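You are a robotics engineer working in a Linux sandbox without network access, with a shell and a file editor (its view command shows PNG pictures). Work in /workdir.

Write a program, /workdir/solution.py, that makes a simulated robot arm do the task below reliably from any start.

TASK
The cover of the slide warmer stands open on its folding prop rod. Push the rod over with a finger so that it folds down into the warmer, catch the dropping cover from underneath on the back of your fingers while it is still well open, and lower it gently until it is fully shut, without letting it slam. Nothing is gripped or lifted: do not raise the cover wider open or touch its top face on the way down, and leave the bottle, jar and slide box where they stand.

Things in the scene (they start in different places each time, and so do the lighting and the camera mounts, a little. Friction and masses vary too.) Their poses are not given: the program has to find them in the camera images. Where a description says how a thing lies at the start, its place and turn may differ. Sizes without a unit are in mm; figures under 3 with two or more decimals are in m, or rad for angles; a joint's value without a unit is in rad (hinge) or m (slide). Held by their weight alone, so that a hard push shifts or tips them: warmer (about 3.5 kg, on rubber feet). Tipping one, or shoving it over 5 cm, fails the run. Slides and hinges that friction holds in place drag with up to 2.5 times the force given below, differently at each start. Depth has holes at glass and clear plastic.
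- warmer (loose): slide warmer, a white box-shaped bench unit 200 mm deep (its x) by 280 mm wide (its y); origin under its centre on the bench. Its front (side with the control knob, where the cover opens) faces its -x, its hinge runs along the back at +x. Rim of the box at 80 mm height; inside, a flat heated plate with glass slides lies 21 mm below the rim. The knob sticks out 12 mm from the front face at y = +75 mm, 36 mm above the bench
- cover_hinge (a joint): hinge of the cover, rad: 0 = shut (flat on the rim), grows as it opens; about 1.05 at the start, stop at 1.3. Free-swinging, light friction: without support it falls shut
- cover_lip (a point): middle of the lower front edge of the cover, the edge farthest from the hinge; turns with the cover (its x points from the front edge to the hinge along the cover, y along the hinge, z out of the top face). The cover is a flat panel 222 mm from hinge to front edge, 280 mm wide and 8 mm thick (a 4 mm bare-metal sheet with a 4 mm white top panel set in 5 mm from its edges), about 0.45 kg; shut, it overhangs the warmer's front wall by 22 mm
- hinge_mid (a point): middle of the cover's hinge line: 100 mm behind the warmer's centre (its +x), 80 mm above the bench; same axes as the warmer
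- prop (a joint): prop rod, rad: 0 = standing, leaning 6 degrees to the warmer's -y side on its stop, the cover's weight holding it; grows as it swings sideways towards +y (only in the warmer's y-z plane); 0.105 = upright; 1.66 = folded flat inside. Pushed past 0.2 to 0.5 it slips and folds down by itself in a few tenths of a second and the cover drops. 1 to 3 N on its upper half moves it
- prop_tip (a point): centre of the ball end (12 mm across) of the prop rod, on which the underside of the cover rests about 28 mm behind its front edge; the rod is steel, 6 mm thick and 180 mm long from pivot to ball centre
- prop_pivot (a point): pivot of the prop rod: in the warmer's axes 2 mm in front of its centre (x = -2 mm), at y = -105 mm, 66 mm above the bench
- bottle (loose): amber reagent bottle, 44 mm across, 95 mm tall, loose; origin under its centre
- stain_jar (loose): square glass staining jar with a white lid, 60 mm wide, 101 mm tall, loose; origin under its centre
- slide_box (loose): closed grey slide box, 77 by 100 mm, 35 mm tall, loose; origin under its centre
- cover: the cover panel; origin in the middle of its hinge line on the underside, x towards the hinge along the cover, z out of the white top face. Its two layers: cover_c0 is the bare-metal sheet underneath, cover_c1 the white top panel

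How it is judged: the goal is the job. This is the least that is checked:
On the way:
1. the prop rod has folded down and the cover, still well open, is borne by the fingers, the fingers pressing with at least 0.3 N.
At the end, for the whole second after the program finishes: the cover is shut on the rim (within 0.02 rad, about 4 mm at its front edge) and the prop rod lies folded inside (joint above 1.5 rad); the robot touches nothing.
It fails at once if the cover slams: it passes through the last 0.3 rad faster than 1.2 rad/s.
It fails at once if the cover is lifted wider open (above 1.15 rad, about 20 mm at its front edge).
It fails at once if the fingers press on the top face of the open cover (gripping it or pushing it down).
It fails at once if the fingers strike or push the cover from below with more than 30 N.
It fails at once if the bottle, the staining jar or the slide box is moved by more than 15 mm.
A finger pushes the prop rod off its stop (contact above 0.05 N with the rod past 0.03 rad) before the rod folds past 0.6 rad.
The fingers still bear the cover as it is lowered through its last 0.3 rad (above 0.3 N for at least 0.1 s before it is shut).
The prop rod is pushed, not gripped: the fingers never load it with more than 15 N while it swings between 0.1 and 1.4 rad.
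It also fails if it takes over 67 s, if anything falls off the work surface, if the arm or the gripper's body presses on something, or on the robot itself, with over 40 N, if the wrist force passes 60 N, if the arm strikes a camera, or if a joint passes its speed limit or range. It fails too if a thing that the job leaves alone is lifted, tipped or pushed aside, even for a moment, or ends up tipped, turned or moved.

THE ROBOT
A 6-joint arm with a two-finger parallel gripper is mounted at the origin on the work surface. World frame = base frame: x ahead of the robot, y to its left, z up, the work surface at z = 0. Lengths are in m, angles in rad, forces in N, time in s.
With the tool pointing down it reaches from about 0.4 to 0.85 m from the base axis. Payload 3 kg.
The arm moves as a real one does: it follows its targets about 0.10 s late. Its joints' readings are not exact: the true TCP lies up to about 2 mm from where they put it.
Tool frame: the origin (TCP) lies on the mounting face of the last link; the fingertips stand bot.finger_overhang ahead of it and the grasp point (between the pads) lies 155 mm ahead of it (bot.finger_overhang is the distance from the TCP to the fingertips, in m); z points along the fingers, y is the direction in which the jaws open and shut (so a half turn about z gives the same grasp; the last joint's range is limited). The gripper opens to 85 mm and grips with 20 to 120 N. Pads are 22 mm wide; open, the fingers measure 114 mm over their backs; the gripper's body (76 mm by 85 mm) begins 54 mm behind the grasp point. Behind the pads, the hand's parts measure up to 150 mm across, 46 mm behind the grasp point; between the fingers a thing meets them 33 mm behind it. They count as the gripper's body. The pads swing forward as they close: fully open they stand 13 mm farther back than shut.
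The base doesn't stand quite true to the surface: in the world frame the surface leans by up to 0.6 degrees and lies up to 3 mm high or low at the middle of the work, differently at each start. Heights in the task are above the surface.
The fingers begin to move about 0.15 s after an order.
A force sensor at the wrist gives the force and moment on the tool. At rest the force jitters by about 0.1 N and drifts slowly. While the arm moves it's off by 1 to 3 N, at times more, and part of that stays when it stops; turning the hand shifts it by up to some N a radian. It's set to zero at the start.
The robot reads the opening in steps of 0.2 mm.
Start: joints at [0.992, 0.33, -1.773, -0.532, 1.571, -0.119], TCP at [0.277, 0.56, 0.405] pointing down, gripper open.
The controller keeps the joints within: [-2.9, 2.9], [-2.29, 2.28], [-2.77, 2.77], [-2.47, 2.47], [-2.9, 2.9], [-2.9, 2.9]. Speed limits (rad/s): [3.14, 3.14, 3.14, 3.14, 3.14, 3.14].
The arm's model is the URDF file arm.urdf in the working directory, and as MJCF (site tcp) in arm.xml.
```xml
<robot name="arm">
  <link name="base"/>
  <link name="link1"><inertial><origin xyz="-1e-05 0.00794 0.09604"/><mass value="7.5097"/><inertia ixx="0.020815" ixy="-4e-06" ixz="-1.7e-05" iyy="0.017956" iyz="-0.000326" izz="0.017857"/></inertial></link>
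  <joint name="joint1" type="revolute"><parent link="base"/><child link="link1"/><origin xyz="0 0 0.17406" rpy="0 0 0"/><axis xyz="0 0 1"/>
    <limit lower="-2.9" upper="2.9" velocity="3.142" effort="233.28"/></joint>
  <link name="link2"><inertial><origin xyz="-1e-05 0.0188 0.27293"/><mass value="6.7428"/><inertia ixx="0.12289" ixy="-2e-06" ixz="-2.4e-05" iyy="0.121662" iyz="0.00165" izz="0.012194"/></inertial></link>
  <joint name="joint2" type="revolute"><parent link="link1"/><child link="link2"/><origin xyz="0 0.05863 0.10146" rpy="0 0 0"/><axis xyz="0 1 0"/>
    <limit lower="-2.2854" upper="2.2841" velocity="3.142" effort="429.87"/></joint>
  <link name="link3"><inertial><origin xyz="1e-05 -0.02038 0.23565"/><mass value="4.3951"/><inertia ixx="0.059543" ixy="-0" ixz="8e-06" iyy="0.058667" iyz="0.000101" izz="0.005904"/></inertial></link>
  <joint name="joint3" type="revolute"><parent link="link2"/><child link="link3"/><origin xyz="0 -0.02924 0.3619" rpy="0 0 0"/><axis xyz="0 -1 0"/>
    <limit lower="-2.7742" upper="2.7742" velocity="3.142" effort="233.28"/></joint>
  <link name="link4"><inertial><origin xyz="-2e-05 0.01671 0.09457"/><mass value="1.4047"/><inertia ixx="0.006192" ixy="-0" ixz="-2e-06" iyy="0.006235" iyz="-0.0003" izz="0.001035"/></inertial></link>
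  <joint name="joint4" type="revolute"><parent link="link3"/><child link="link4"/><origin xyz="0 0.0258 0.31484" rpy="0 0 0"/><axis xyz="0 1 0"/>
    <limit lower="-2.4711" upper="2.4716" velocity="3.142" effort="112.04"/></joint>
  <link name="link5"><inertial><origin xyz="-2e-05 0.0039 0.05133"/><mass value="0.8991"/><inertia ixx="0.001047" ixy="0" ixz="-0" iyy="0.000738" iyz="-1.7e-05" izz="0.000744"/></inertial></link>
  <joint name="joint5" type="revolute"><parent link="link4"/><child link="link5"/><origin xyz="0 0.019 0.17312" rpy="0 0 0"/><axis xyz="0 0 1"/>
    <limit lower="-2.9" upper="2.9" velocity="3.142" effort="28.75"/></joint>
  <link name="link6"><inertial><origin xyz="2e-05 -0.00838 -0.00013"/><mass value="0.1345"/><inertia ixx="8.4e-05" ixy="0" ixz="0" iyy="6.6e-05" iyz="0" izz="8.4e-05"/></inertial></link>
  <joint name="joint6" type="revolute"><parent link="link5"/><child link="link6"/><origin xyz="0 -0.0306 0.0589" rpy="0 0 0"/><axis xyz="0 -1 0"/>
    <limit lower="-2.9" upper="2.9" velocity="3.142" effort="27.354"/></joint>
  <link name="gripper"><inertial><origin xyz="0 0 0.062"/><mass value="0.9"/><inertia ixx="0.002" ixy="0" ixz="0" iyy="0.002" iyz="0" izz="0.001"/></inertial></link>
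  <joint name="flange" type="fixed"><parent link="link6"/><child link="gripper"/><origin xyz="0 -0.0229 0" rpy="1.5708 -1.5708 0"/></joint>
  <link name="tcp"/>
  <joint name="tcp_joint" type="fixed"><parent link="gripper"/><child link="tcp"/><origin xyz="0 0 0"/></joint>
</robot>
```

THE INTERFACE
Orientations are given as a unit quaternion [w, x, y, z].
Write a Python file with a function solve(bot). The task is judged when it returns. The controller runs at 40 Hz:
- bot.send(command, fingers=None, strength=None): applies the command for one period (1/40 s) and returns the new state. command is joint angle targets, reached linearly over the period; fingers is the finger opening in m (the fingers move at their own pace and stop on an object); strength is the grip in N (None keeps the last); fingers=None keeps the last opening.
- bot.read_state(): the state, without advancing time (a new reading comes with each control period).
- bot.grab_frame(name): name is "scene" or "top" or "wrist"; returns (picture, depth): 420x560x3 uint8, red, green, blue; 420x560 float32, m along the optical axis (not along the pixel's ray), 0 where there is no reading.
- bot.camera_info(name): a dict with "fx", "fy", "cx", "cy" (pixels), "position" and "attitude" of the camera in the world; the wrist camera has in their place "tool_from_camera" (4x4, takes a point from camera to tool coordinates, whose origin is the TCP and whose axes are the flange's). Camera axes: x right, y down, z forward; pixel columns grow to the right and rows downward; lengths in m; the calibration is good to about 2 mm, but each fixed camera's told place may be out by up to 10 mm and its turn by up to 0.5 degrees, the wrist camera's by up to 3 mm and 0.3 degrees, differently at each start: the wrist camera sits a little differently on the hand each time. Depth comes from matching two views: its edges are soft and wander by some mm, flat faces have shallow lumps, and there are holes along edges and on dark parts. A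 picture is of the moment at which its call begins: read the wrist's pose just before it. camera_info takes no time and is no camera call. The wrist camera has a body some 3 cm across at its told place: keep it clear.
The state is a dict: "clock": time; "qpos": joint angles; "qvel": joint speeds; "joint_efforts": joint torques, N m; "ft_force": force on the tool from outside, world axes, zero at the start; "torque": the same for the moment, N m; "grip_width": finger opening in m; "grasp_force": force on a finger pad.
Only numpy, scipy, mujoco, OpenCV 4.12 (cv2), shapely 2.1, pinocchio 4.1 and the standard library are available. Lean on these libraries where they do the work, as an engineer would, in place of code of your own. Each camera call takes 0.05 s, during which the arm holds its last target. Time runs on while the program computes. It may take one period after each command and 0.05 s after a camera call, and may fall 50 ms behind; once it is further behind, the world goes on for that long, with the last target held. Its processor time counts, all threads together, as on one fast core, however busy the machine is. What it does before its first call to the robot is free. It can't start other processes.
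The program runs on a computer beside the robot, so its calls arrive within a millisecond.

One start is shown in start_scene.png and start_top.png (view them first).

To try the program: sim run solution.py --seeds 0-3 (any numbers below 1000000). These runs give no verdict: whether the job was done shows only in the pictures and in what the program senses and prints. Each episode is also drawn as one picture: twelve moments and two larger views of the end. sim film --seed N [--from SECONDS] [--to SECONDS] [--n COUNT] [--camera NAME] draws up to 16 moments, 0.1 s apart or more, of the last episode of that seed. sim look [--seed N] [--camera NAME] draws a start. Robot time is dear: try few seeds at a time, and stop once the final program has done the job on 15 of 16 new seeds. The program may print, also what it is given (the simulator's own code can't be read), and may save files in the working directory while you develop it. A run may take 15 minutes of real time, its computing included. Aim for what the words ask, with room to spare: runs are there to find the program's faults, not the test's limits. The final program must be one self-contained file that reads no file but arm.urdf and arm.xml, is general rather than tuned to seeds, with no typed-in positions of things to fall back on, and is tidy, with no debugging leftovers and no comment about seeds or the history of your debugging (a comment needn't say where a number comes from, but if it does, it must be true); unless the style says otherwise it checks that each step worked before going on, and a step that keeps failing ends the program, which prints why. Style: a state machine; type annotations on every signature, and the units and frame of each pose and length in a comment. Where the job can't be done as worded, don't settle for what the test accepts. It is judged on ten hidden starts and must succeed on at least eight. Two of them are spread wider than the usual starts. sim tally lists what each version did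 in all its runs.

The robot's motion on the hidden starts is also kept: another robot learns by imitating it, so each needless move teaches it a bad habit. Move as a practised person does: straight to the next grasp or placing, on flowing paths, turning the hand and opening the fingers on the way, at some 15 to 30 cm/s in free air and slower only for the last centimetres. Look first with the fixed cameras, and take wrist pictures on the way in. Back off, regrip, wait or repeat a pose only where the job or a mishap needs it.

```bash
cd /workdir; ls -la; cat arm.xml; sim --help; nproc
```

View /workdir/start_scene.png

View /workdir/start_top.png

```text
total 588
drwxr-xr-x  3 agent agent   4096 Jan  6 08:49 .
drwxr-xr-x 23 root  root    4096 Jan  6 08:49 ..
-rw-r--r--  1 agent agent   3051 Jan  1  1970 arm.urdf
-rw-r--r--  1 agent agent   2085 Jan  1  1970 arm.xml
drwxr-xr-x  2 agent agent   4096 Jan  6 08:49 pics
-rw-r--r--  1 agent agent 301563 Jan  1  1970 start_scene.png
-rw-r--r--  1 agent agent 278359 Jan  1  1970 start_top.png
<mujoco model="arm">
  <compiler angle="radian" eulerseq="XYZ"/>
  <worldbody>
    <body name="link1" pos="0 0 0.17406" euler="0 0 0">
      <joint name="joint1" axis="0 0 1" range="-2.9 2.9" armature="1.48"/>
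      <inertial pos="-1e-05 0.00794 0.09604" mass="7.5097" fullinertia="0.020815 0.017956 0.017857 -4e-06 -1.7e-05 -0.000326"/>
      <body name="link2" pos="0 0.05863 0.10146" euler="0 0 0">
        <joint name="joint2" axis="0 1 0" range="-2.2854 2.2841" armature="2.89"/>
        <inertial pos="-1e-05 0.0188 0.27293" mass="6.7428" fullinertia="0.12289 0.121662 0.012194 -2e-06 -2.4e-05 0.00165"/>
        <body name="link3" pos="0 -0.02924 0.3619" euler="0 0 0">
          <joint name="joint3" axis="0 -1 0" range="-2.7742 2.7742" armature="1.11"/>
          <inertial pos="1e-05 -0.02038 0.23565" mass="4.3951" fullinertia="0.059543 0.058667 0.005904 -0 8e-06 0.000101"/>
          <body name="link4" pos="0 0.0258 0.31484" euler="0 0 0">
            <joint name="joint4" axis="0 1 0" range="-2.4711 2.4716" armature="0.72"/>
            <inertial pos="-2e-05 0.01671 0.09457" mass="1.4047" fullinertia="0.006192 0.006235 0.001035 -0 -2e-06 -0.0003"/>
            <body name="link5" pos="0 0.019 0.17312" euler="0 0 0">
              <joint name="joint5" axis="0 0 1" range="-2.9 2.9" armature="0.153"/>
              <inertial pos="-2e-05 0.0039 0.05133" mass="0.8991" fullinertia="0.001047 0.000738 0.000744 0 -0 -1.7e-05"/>
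              <body name="link6" pos="0 -0.0306 0.0589" euler="0 0 0">
                <joint name="joint6" axis="0 -1 0" range="-2.9 2.9" armature="0.136"/>
                <inertial pos="2e-05 -0.00838 -0.00013" mass="0.1345" fullinertia="8.4e-05 6.6e-05 8.4e-05 0 0 0"/>
                <body name="gripper" pos="0 -0.0229 0" euler="1.5708 -1.5708 0">
                  <inertial pos="0 0 0.062" mass="0.9" diaginertia="0.002 0.002 0.001"/>
                  <site name="tcp" pos="0 0 0"/>
                </body>
              </body>
            </body>
          </body>
        </body>
      </body>
    </body>
  </worldbody>
</mujoco>usage: sim [-h] {run,look,film,tally} ...

positional arguments:
  {run,look,film,tally}

options:
  -h, --help            show this help message and exit
4
```

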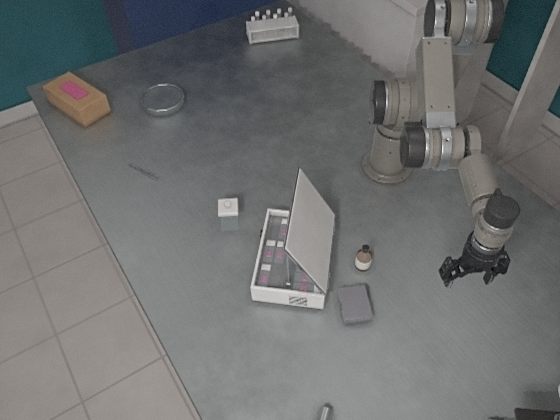

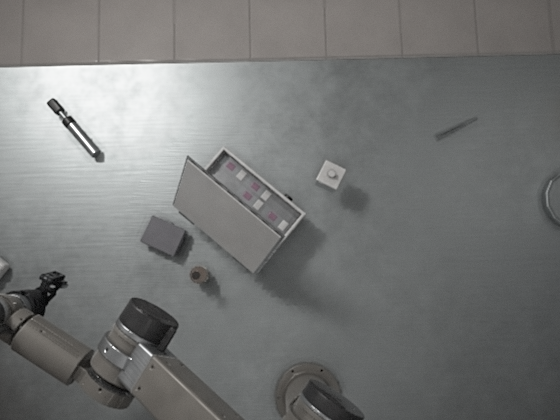

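```bash
cd /workdir; for c in run look film tally; do sim $c --help; done; for s in 0 1 2 3 4 5; do sim look --seed $s; done; ls pics; python3 -c "import matplotlib; print('mpl')"; python3 -V
```

```text
usage: sim run [-h] [--seeds SEEDS] [--film] program

positional arguments:
  program

options:
  -h, --help     show this help message and exit
  --seeds SEEDS
  --film
usage: sim look [-h] [--seed SEED] [--camera CAMERA]

options:
  -h, --help       show this help message and exit
  --seed SEED
  --camera CAMERA
usage: sim film [-h] [--seed SEED] [--from START] [--to STOP] [--n N]
                [--camera CAMERA]

options:
  -h, --help       show this help message and exit
  --seed SEED
  --from START
  --to STOP
  --n N
  --camera CAMERA
usage: sim tally [-h] [program]

positional arguments:
  program

options:
  -h, --help  show this help message and exit
picture: /workdir/pics/look_1.png
picture: /workdir/pics/look_2.png
picture: /workdir/pics/look_3.png
picture: /workdir/pics/look_4.png
picture: /workdir/pics/look_5.png
picture: /workdir/pics/look_6.png
look_1.png
look_2.png
look_3.png
look_4.png
look_5.png
look_6.png
Python 3.13.15
Traceback (most recent call last):
  File "<string>", line 1, in <module>
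    import matplotlib; print('mpl')
    ^^^^^^^^^^^^^^^^^
ModuleNotFoundError: No module named 'matplotlib'
```

```bash
cd /workdir; python3 -c "
import cv2,numpy as np
im=[cv2.imread(f'pics/look_{i}.png') for i in range(1,7)]
print(im[0].shape)
cv2.imwrite('pics/m.png',np.vstack([np.hstack(im[:3]),np.hstack(im[3:])]))"
```

View /workdir/pics/m.png

```text
(420, 560, 3)
```

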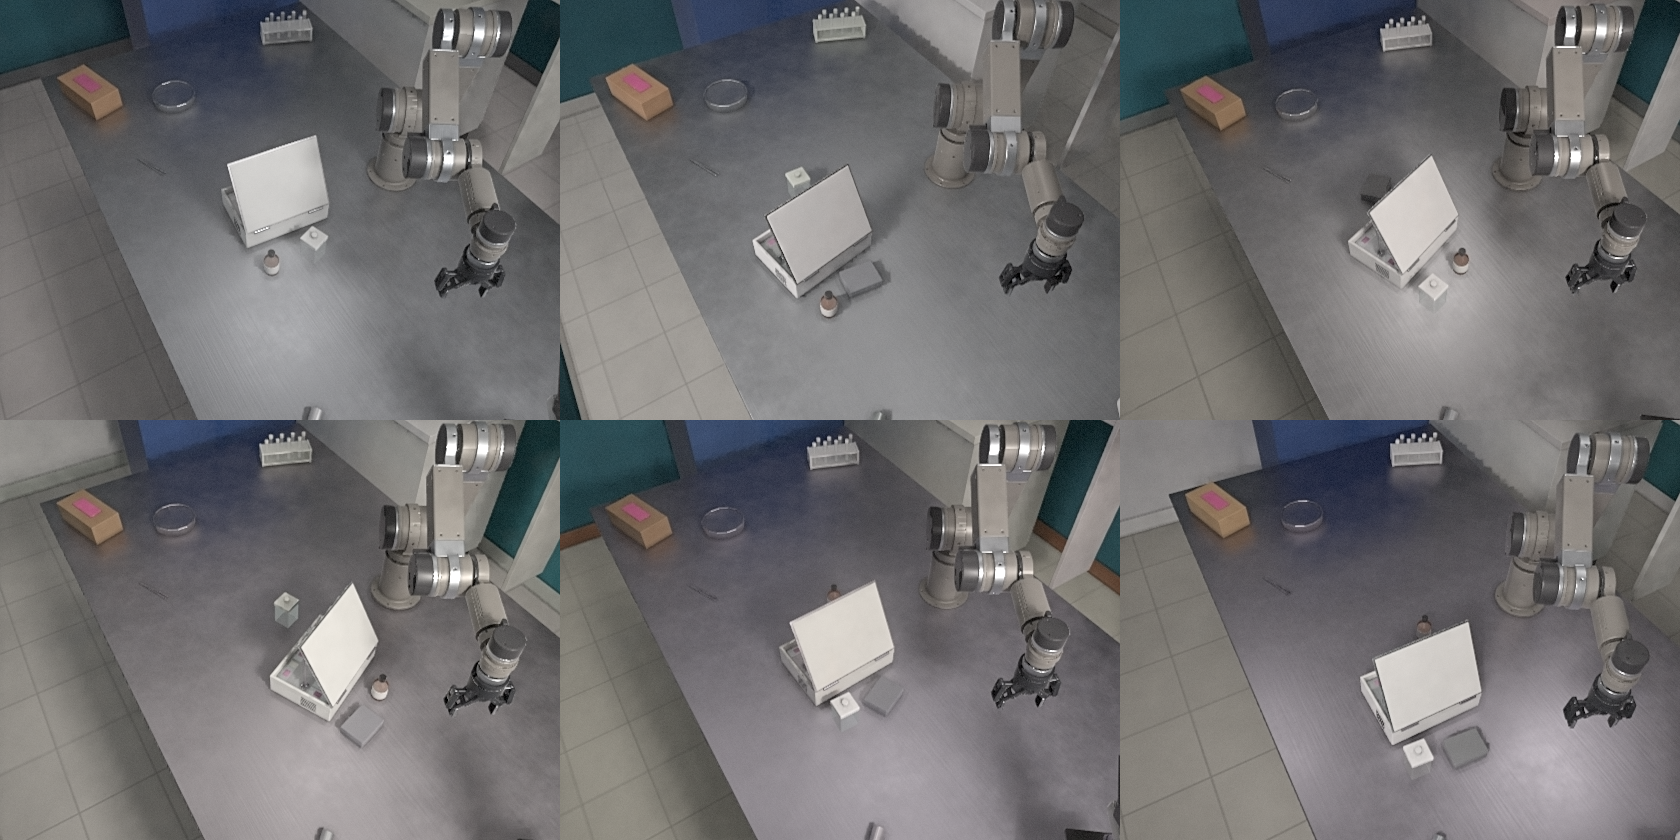

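```bash
cd /workdir; mkdir -p data; cat > cap.py <<'E'
import numpy as np, pickle, os, time
def solve(bot):
    d={'state':bot.read_state(),'oh':bot.finger_overhang}
    for n in ['scene','top','wrist']:
        d[n]=bot.grab_frame(n); d[n+'_i']=bot.camera_info(n)
    k=len(os.listdir('data'))
    pickle.dump(d,open(f'data/c{time.time_ns()}.pk','wb'))
    print(d['state'],d['oh'],[d[n+'_i'] for n in ['scene','top','wrist']], [a for a in dir(bot) if a[0]!='_'])
E
time sim run cap.py --seeds 0-0; ls data; sim run cap.py --seeds 1-7 | cut -c1-200; ls data
```

```text
seed 0: ran (1.45 s)
  peaks (forces smoothed over 0.04 s; joint_speed as a share of its limit): {'wrist_N': 0.02, 'joint_speed': 0.0}
  printed:
    {'clock': 0.0, 'qpos': array([ 0.99203389,  0.33038256, -1.77327019, -0.53166971,  1.57080003,
           -0.11901352]), 'qvel': array([ 0.00073988, -0.00049307, -0.00089293, -0.00122337, -0.00124401,
            0.00019821]), 'joint_efforts': array([-8.36066703e-02, -4.95774607e+01,  2.79927944e+01, -5.64045285e+00,
           -2.01622331e-03,  2.84647561e-03]), 'ft_force': array([0., 0., 0.]), 'torque': array([-4.48906884e-05, -6.31626328e-04,  3.82077335e-04]), 'grasp_force': 0.0, 'grip_width': 0.085428} 0.1734 [{'fx': 524.587565394686, 'fy': 524.587565394686, 'cx': 280.6895947807385, 'cy': 207.12156891752474, 'position': array([0.96069117, 0.88654012, 1.32385501]), 'attitude': array([-0.09408458,  0.24185984,  0.90919034, -0.32561455])}, {'fx': 483.3447603686631, 'fy': 483.3447603686631, 'cx': 279.075926020411, 'cy': 206.0682746827666, 'position': array([0.35006366, 0.04436661, 1.30975202]), 'attitude': array([ 0.04484967, -0.70206879,  0.70942193, -0.04252584])}, {'fx': 310.2748953998431, 'fy': 310.2748953998431, 'cx': 277.8767327104908, 'cy': 210.88802897000994, 'tool_from_camera': array([[-1.31842044e-04, -9.44691283e-01, -3.27960916e-01,
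             8.45673290e-02],
           [ 9.99999983e-01, -1.66381057e-04,  7.72552203e-05,
             1.58120367e-02],
           [-1.27548817e-04, -3.27960900e-01,  9.44691289e-01,
             3.04289250e-02],
           [ 0.00000000e+00,  0.00000000e+00,  0.00000000e+00,
             1.00000000e+00]])}] ['Unreachable', 'camera_info', 'finger_overhang', 'grab_frame', 'read_state', 'send']
1 run
c1799225625750111151.pk
seed 1: ran (1.45 s)
  peaks (forces smoothed over 0.04 s; joint_speed as a share of its limit): {'wrist_N': 0.03, 'joint_speed': 0.0}
  printed:
    {'clock': 0.0, 'qpos': array([ 0.99213792,  0.33038757, -1.77328039, -0.53167556,  1.57080245,
           -0.11899687]), 'qvel': array([-0.00038315,  0.00022297, -0.00172105, -0.00046037,  0.00198185,
            0.00131581]), 'joint_efforts': array([-3.01897604e-01, -4.92754849e+01,  2.30469385e+01, -5.64838766e+00,
            2.31033636e-03,  6.56957994e-03]), 'ft_force': array([0., 0., 0.]), 'torque': array([0.00732091, 0.00488032, 0.0027586 ]), 'grasp_force': 0.0, 'grip_width': 0.085428} 0.1734 [{'fx': 524.58
             8.45671289e-02],
           [ 9.99999983e-01, -1.66381057e-04,  7.72552203e-05,
             1.58130844e-02],
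           [-1.27548817e-04, -3.27960900e-01,  9.44691289e-01,
             3.04300190e-02],
           [ 0.00000000e+00,  0.00000000e+00,  0.00000000e+00,
             1.00000000e+00]])}] ['Unreachable', 'camera_info', 'finger_overhang', 'grab_frame', 'read_state', 'send']
seed 2: ran (1.45 s)
  peaks (forces smoothed over 0.04 s; joint_speed as a share of its limit): {'wrist_N': 0.03, 'joint_speed': 0.0}
  printed:
    {'clock': 0.0, 'qpos': array([ 0.99201684,  0.33038881, -1.77327443, -0.53167064,  1.57079482,
           -0.11899186]), 'qvel': array([-0.0003769 , -0.00064892,  0.00054479,  0.00069285,  0.00083266,
           -0.00102322]), 'joint_efforts': array([-3.47612366e-02, -4.96648200e+01,  2.29119461e+01, -5.63842412e+00,
           -5.40860525e-04, -5.04419978e-03]), 'ft_force': array([0., 0., 0.]), 'torque': array([-0.00011238,  0.00106357,  0.00080203]), 'grasp_force': 0.0, 'grip_width': 0.085428} 0.1734 [{'fx': 524
             8.45687894e-02],
           [ 9.99999983e-01, -1.66381057e-04,  7.72552203e-05,
             1.58153133e-02],
           [-1.27548817e-04, -3.27960900e-01,  9.44691289e-01,
             3.04309468e-02],
           [ 0.00000000e+00,  0.00000000e+00,  0.00000000e+00,
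             1.00000000e+00]])}] ['Unreachable', 'camera_info', 'finger_overhang', 'grab_frame', 'read_state', 'send']
seed 3: ran (1.45 s)
  peaks (forces smoothed over 0.04 s; joint_speed as a share of its limit): {'wrist_N': 0.02, 'joint_speed': 0.0}
  printed:
    {'clock': 0.0, 'qpos': array([ 0.99183488,  0.33038773, -1.77328065, -0.53167112,  1.57080847,
           -0.11900034]), 'qvel': array([-0.00083057,  0.00074355,  0.00036584,  0.000809  , -0.00030204,
           -0.00090486]), 'joint_efforts': array([ 3.15885796e-01, -3.78195389e+01,  2.79471420e+01, -5.62791727e+00,
            1.12845337e-02, -9.58811256e-04]), 'ft_force': array([0., 0., 0.]), 'torque': array([-0.00576334,  0.0009027 ,  0.00439354]), 'grasp_force': 0.0, 'grip_width': 0.085428} 0.1734 [{'fx': 524
             8.45675573e-02],
           [ 9.99999983e-01, -1.66381057e-04,  7.72552203e-05,
             1.58130439e-02],
           [-1.27548817e-04, -3.27960900e-01,  9.44691289e-01,
             3.04296911e-02],
           [ 0.00000000e+00,  0.00000000e+00,  0.00000000e+00,
             1.00000000e+00]])}] ['Unreachable', 'camera_info', 'finger_overhang', 'grab_frame', 'read_state', 'send']
seed 4: ran (1.45 s)
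  peaks (forces smoothed over 0.04 s; joint_speed as a share of its limit): {'wrist_N': 0.02, 'joint_speed': 0.0}
  printed:
    {'clock': 0.0, 'qpos': array([ 0.99210098,  0.33038779, -1.77327824, -0.53166552,  1.57080311,
           -0.11900069]), 'qvel': array([-0.00033418,  0.00032351, -0.00012503, -0.00060896, -0.00066182,
            0.00033353]), 'joint_efforts': array([-1.98306913e-01, -4.92956356e+01,  2.30386356e+01, -5.64675315e+00,
           -8.43558717e-03, -3.80708730e-03]), 'ft_force': array([0., 0., 0.]), 'torque': array([ 0.00102237, -0.00191218,  0.00894805]), 'grasp_force': 0.0, 'grip_width': 0.085428} 0.1734 [{'fx': 524
             8.45665980e-02],
           [ 9.99999983e-01, -1.66381057e-04,  7.72552203e-05,
             1.58127677e-02],
           [-1.27548817e-04, -3.27960900e-01,  9.44691289e-01,
             3.04300899e-02],
           [ 0.00000000e+00,  0.00000000e+00,  0.00000000e+00,
             1.00000000e+00]])}] ['Unreachable', 'camera_info', 'finger_overhang', 'grab_frame', 'read_state', 'send']
seed 5: ran (1.45 s)
  peaks (forces smoothed over 0.04 s; joint_speed as a share of its limit): {'wrist_N': 0.02, 'joint_speed': 0.0}
  printed:
    {'clock': 0.0, 'qpos': array([ 0.99206858,  0.33038212, -1.77327765, -0.53168092,  1.57080478,
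           -0.11900853]), 'qvel': array([ 0.00042885,  0.00183821, -0.00130713, -0.00152583,  0.000793  ,
            0.00011754]), 'joint_efforts': array([-1.30360565e-01, -4.96945867e+01,  2.79491949e+01, -5.63202406e+00,
           -1.11975783e-02,  3.26841185e-03]), 'ft_force': array([0., 0., 0.]), 'torque': array([-0.00861152, -0.00302877, -0.00073468]), 'grasp_force': 0.0, 'grip_width': 0.085428} 0.1734 [{'fx': 524
             8.45689196e-02],
           [ 9.99999983e-01, -1.66381057e-04,  7.72552203e-05,
             1.58146810e-02],
           [-1.27548817e-04, -3.27960900e-01,  9.44691289e-01,
             3.04302745e-02],
           [ 0.00000000e+00,  0.00000000e+00,  0.00000000e+00,
             1.00000000e+00]])}] ['Unreachable', 'camera_info', 'finger_overhang', 'grab_frame', 'read_state', 'send']
seed 6: ran (1.45 s)
  peaks (forces smoothed over 0.04 s; joint_speed as a share of its limit): {'wrist_N': 0.03, 'joint_speed': 0.0}
  printed:
    {'clock': 0.0, 'qpos': array([ 0.99212734,  0.33038019, -1.77327977, -0.53167352,  1.57079373,
           -0.11899278]), 'qvel': array([-0.00091622,  0.00160088,  0.00022898, -0.00100627, -0.00042842,
            0.00054178]), 'joint_efforts': array([-2.87977526e-01, -3.75044171e+01,  2.30142434e+01, -5.63785243e+00,
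            1.80801193e-03,  3.15519784e-03]), 'ft_force': array([0., 0., 0.]), 'torque': array([ 0.00106513, -0.00576297,  0.00397378]), 'grasp_force': 0.0, 'grip_width': 0.085428} 0.1734 [{'fx': 524
             8.45670919e-02],
           [ 9.99999983e-01, -1.66381057e-04,  7.72552203e-05,
             1.58129741e-02],
           [-1.27548817e-04, -3.27960900e-01,  9.44691289e-01,
             3.04299431e-02],
           [ 0.00000000e+00,  0.00000000e+00,  0.00000000e+00,
             1.00000000e+00]])}] ['Unreachable', 'camera_info', 'finger_overhang', 'grab_frame', 'read_state', 'send']
seed 7: ran (1.51 s, 0.06 s of it while the program computed)
  peaks (forces smoothed over 0.04 s; joint_speed as a share of its limit): {'wrist_N': 0.02, 'joint_speed': 0.0}
  printed:
    {'clock': 0.0, 'qpos': array([ 0.99194646,  0.33038916, -1.77327903, -0.5316835 ,  1.57080252,
           -0.11900658]), 'qvel': array([-0.00064589,  0.00018673,  0.00041725,  0.00044692,  0.00160918,
           -0.00098971]), 'joint_efforts': array([ 5.44346756e-02, -4.97475728e+01,  2.28762762e+01, -5.61971403e+00,
           -4.23974642e-03, -9.77991661e-03]), 'ft_force': array([0., 0., 0.]), 'torque': array([ 0.00679122, -0.00236713, -0.00627036]), 'grasp_force': 0.0, 'grip_width': 0.085428} 0.1734 [{'fx': 524
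             8.45658896e-02],
           [ 9.99999983e-01, -1.66381057e-04,  7.72552203e-05,
             1.58134021e-02],
           [-1.27548817e-04, -3.27960900e-01,  9.44691289e-01,
             3.04311569e-02],
           [ 0.00000000e+00,  0.00000000e+00,  0.00000000e+00,
             1.00000000e+00]])}] ['Unreachable', 'camera_info', 'finger_overhang', 'grab_frame', 'read_state', 'send']
7 run
c1799225625750111151.pk
c1799225632499975377.pk
c1799225632570773940.pk
c1799225632600746845.pk
c1799225632633083943.pk
c1799225637366550125.pk
c1799225638270610040.pk
c1799225638732623129.pk

real	0m5.306s
user	0m0.030s
sys	0m0.004s
```

```bash
cd /workdir; cat > v.py <<'E'
import pickle,glob,cv2,numpy as np
fs=sorted(glob.glob('data/c*.pk'))
D=[pickle.load(open(f,'rb')) for f in fs]
cv2.imwrite('pics/m.png',np.vstack([np.hstack([d['top'][0][...,::-1] for d in D[i:i+4]]) for i in (0,4)]))
def cd(z,a,b):
    c=cv2.applyColorMap(np.uint8(np.clip((z-a)/(b-a),0,1)*255),cv2.COLORMAP_TURBO);c[z==0]=0;return c
d=D[0]
cv2.imwrite('pics/m2.png',np.vstack([np.hstack([d[n][0][...,::-1] for n in ['scene','top','wrist']]),np.hstack([cd(d['scene'][1],1.1,1.9),cd(d['top'][1],1,1.35),cd(d['wrist'][1],0.05,.6)])]))
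E
python3 v.py
```

View /workdir/pics/m.png

View /workdir/pics/m2.png

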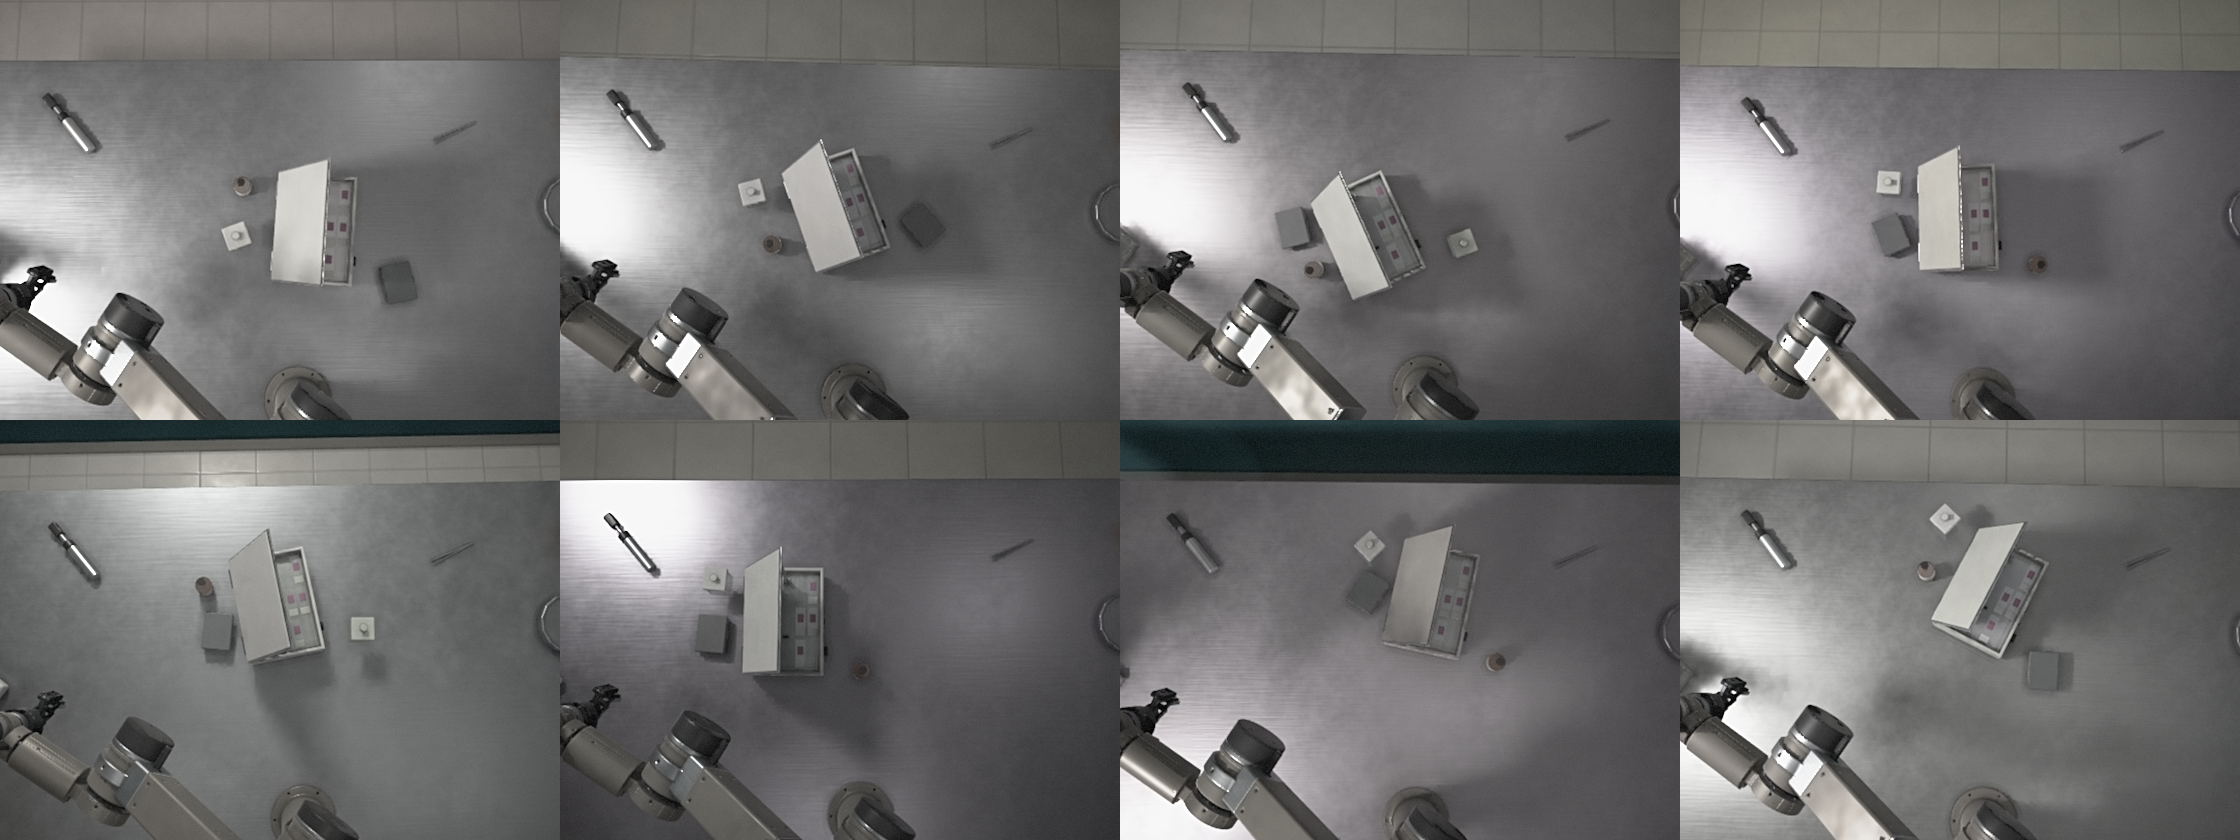

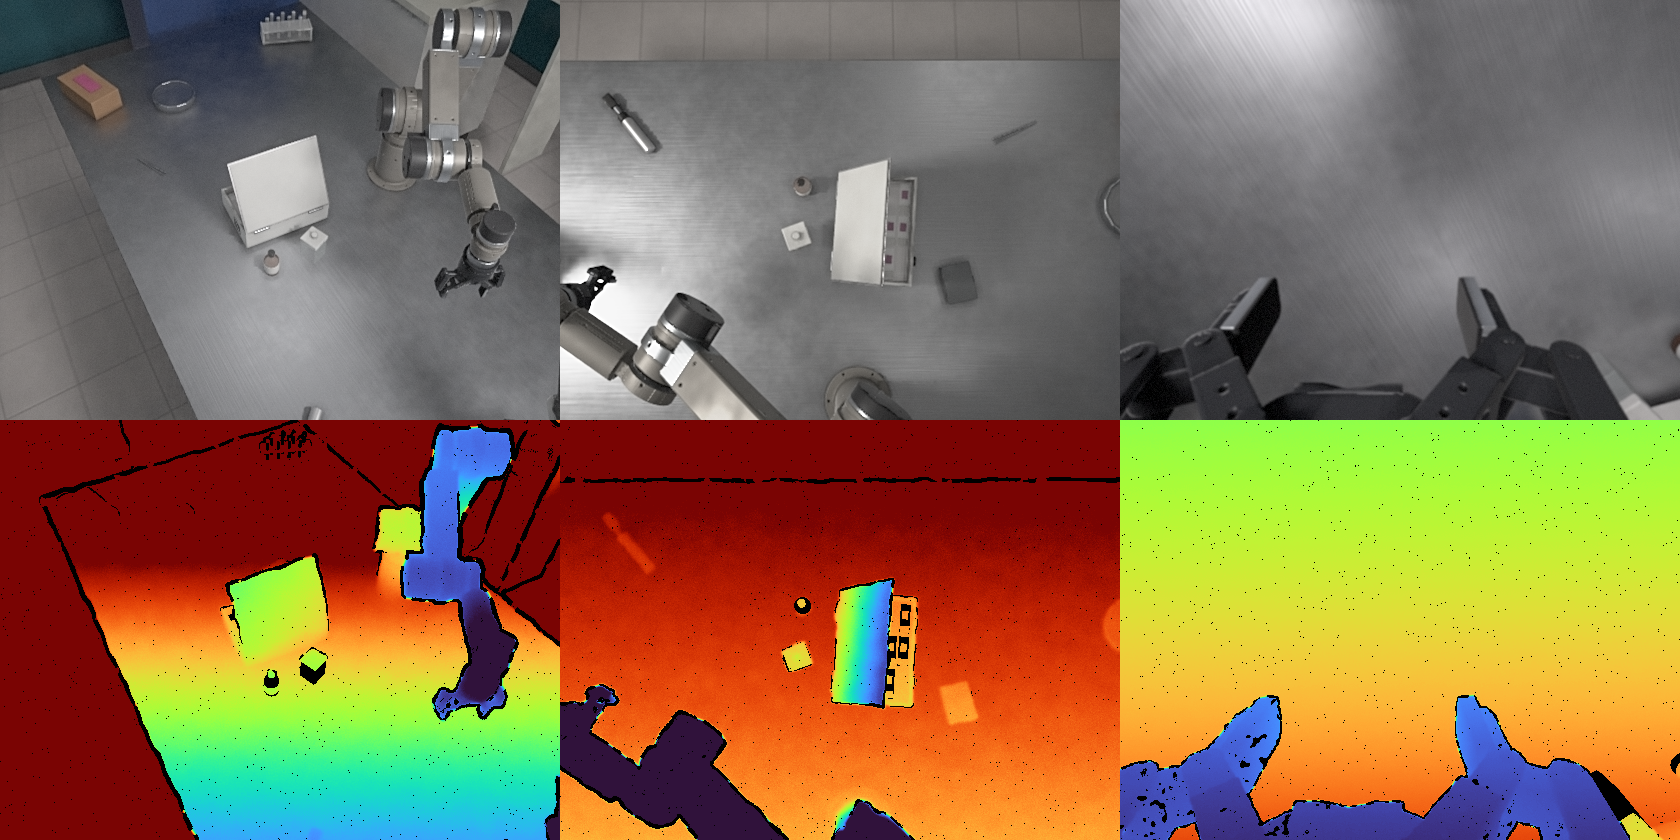

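```bash
cd /workdir; cat > lib0.py <<'E'
import numpy as np, cv2, mujoco
from scipy.spatial.transform import Rotation as Rot
M=mujoco.MjModel.from_xml_path('arm.xml'); Dd=mujoco.MjData(M)
def fk(q):
    Dd.qpos[:]=q; mujoco.mj_kinematics(M,Dd); T=np.eye(4); T[:3,:3]=Dd.site_xmat[0].reshape(3,3); T[:3,3]=Dd.site_xpos[0]; return T
def ik(T,q):
    q=q.copy(); J=np.zeros((6,6))
    for i in range(100):
        C=fk(q); mujoco.mj_comPos(M,Dd); mujoco.mj_jacSite(M,Dd,J[:3],J[3:],0)
        e=np.r_[T[:3,3]-C[:3,3],Rot.from_matrix(T[:3,:3]@C[:3,:3].T).as_rotvec()]
        if np.abs(e).max()<1e-5: return q
        d=J.T@np.linalg.solve(J@J.T+1e-5*np.eye(6),e); q+=d*min(1,.2/np.abs(d).max())
    return None
def cloud(z,i,T):
    v,u=np.mgrid[:z.shape[0],:z.shape[1]]
    P=np.dstack([(u-i['cx'])/i['fx']*z,(v-i['cy'])/i['fy']*z,z])@T[:3,:3].T+T[:3,3]; P[z==0]=np.nan; return P
def camT(i):
    T=np.eye(4); T[:3,:3]=Rot.from_quat(i['attitude'],scalar_first=True).as_matrix(); T[:3,3]=i['position']; return T
def coarse(P):
    a=P[6:,3:-3]-P[:-6,3:-3]; b=P[3:-3,6:]-P[3:-3,:-6]; n=np.cross(a,b); n/=np.linalg.norm(n,axis=2,keepdims=True); n*=np.sign(n[...,2:])
    Q=P[3:-3,3:-3]
    m=(np.abs(n[...,2]-.5)<.2)&(Q[...,2]>.09)&(Q[...,2]<.29)&(np.hypot(Q[...,0],Q[...,1])>.2)
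    k,l,s,_=cv2.connectedComponentsWithStats(cv2.morphologyEx(m.astype('u1'),cv2.MORPH_CLOSE,np.ones((3,3))))
    p=Q[(l==1+np.argmax(s[1:,4]))&m]; c=p.mean(0); N=np.linalg.svd(p-c,full_matrices=False)[2][2]; N*=np.sign(N[2])
    yaw=np.arctan2(N[1],N[0]); R=Rot.from_euler('z',yaw).as_matrix()
    A=P.reshape(-1,3); A=A[(np.abs((A-c)@N)<.005)&(np.linalg.norm(A-c,axis=1)<.2)&(A[:,2]>.115)]@R
    y=np.percentile(A[:,1],[1,99]); cw=c@R
    x=cw[0]+((cw[2]-.08)*np.cos(1.05)-.008)/np.sin(1.05)-.1
    T=np.eye(4);T[:3,:3]=R;T[:3,3]=R@[x,y.mean(),0]
    return T,yaw,np.arccos(N[2]),y[1]-y[0],len(p)
def tool(W,p,pitch,side):
    z=np.array([np.cos(pitch),0,-np.sin(pitch)]); x=np.array([0,side,0.]); T=np.eye(4); T[:3,:3]=np.c_[x,np.cross(z,x),z]; T[:3,3]=np.array(p)-.1734*z; return W@T
E
cat > t.py <<'E'
from lib0 import *
import pickle,glob
np.set_printoptions(precision=3,suppress=True,linewidth=160)
D=[pickle.load(open(f,'rb')) for f in sorted(glob.glob('data/c*.pk'))]
q0=D[0]['state']['qpos'];print(fk(q0))
for d in D:
    for n in ['top','scene']:
        P=cloud(d[n][1],d[n+'_i'],camT(d[n+'_i'])); W,yaw,th,w,k=coarse(P); print(n,W[:2,3],np.degrees(yaw).round(1),round(th,3),round(w,3),k)
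        if n=='top':
            A=(P.reshape(-1,3)-W[:3,3])@W[:3,:3]; A=A[(A[:,0]<-.13)&(A[:,0]>-.4)&(abs(A[:,1])<.25)&(A[:,2]>.025)&(A[:,2]<.15)]; print('   front',np.percentile(A,[1,99],axis=0).T.ravel())
            for s in (1,-1): print('   ',s,ik(tool(W,[0,-.145,.22],.6,s),np.array([0,.3,-1.7,-.5,2,s*1.5])),ik(tool(W,[-.11,-.05,.06],.7,s),np.array([0,.3,-1.7,-.5,2,s*1.5])))
E
python3 t.py
```

```text
[[ 0.444  0.896 -0.001  0.277]
 [ 0.896 -0.444 -0.001  0.56 ]
 [-0.001 -0.    -1.     0.404]
 [ 0.     0.     0.     1.   ]]
top [ 0.445 -0.042] 85.3 1.041 0.262 4724
   front [-0.275 -0.184  0.071  0.173  0.026  0.046]
    1 [-0.516  0.393 -1.639  0.09   2.417  2.454] [-0.738  0.534 -1.927 -0.263  2.222  2.267]
    -1 [-0.516  0.393 -1.639  0.09   2.417 -0.688] [-0.738  0.534 -1.927 -0.263  2.222 -0.874]
scene [ 0.432 -0.036] 85.4 1.033 0.258 3727
top [0.495 0.056] 110.6 1.036 0.262 4500
   front [-0.256 -0.166  0.059  0.163  0.026  0.043]
    1 [-0.204  0.615 -1.214  0.404  2.344  2.301] [-0.401  0.719 -1.518  0.019  2.158  2.166]
    -1 [-0.204  0.615 -1.214  0.404  2.344 -0.84 ] [-0.401  0.719 -1.518  0.019  2.158 -0.975]
scene [0.492 0.059] 111.7 1.029 0.259 3574
top [0.401 0.15 ] 116.6 1.046 0.263 3668
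   front [-0.245 -0.182  0.096  0.16   0.03   0.102]
    1 [-0.044  0.383 -1.609  0.198  2.376  2.362] [-0.27   0.534 -1.887 -0.177  2.174  2.19 ]
    -1 [-0.044  0.383 -1.609  0.198  2.376 -0.779] [-0.27   0.534 -1.887 -0.177  2.174 -0.951]
scene [0.414 0.157] 116.6 1.055 0.258 3612
top [0.473 0.067] 91.5 1.053 0.259 3700
   front [-0.22  -0.184  0.118  0.136  0.026  0.096]
    1 [-0.302  0.419 -1.682 -0.09   2.468  2.599] [-0.515  0.546 -1.983 -0.409  2.286  2.391]
    -1 [-0.302  0.419 -1.682 -0.09   2.468 -0.542] [-0.515  0.546 -1.983 -0.409  2.286 -0.751]
scene [0.478 0.075] 92.9 1.05 0.261 3972
top [0.554 0.068] 99.5 1.035 0.264 4119
   front [-0.244 -0.171  0.071  0.137  0.03   0.093]
    1 [-0.228  0.681 -1.196  0.205  2.437  2.507] [-0.412  0.75  -1.543 -0.146  2.266  2.35 ]
    -1 [-0.228  0.681 -1.196  0.205  2.437 -0.635] [-0.412  0.75  -1.543 -0.146  2.266 -0.792]
scene [0.574 0.06 ] 100.4 1.038 0.258 4364
top [0.502 0.188] 88.9 1.045 0.261 3198
   front [-0.207 -0.189  0.114  0.134  0.086  0.097]
    1 [-0.118  0.507 -1.798 -0.591  2.535  2.968] [-0.308  0.616 -2.131 -0.85   2.394  2.71 ]
    -1 [-0.118  0.507 -1.798 -0.591  2.535 -0.173] [-0.308  0.616 -2.131 -0.85   2.394 -0.431]
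scene [0.515 0.191] 89.4 1.045 0.258 4747
top [ 0.574 -0.039] 77.8 1.061 0.264 4184
   front [-0.233 -0.182  0.102  0.141  0.027  0.102]
    1 [-0.461  0.642 -1.387 -0.114  2.498  2.721] [-0.64   0.71  -1.735 -0.417  2.341  2.527]
    -1 [-0.461  0.642 -1.387 -0.114  2.498 -0.42 ] [-0.64   0.71  -1.735 -0.417  2.341 -0.615]
scene [ 0.595 -0.036] 78.2 1.044 0.261 3930
top [ 0.585 -0.007] 65.0 1.048 0.261 3444
   front [-0.258 -0.167  0.064  0.168  0.025  0.039]
    1 [-0.466  0.622 -1.684 -0.69   2.541  3.087] [-0.636  0.706 -2.047 -0.95   2.418  2.836]
    -1 [-0.466  0.622 -1.684 -0.69   2.541 -0.054] [-0.636  0.706 -2.047 -0.95   2.418 -0.306]
scene [0.578 0.   ] 63.3 1.042 0.259 4435
```

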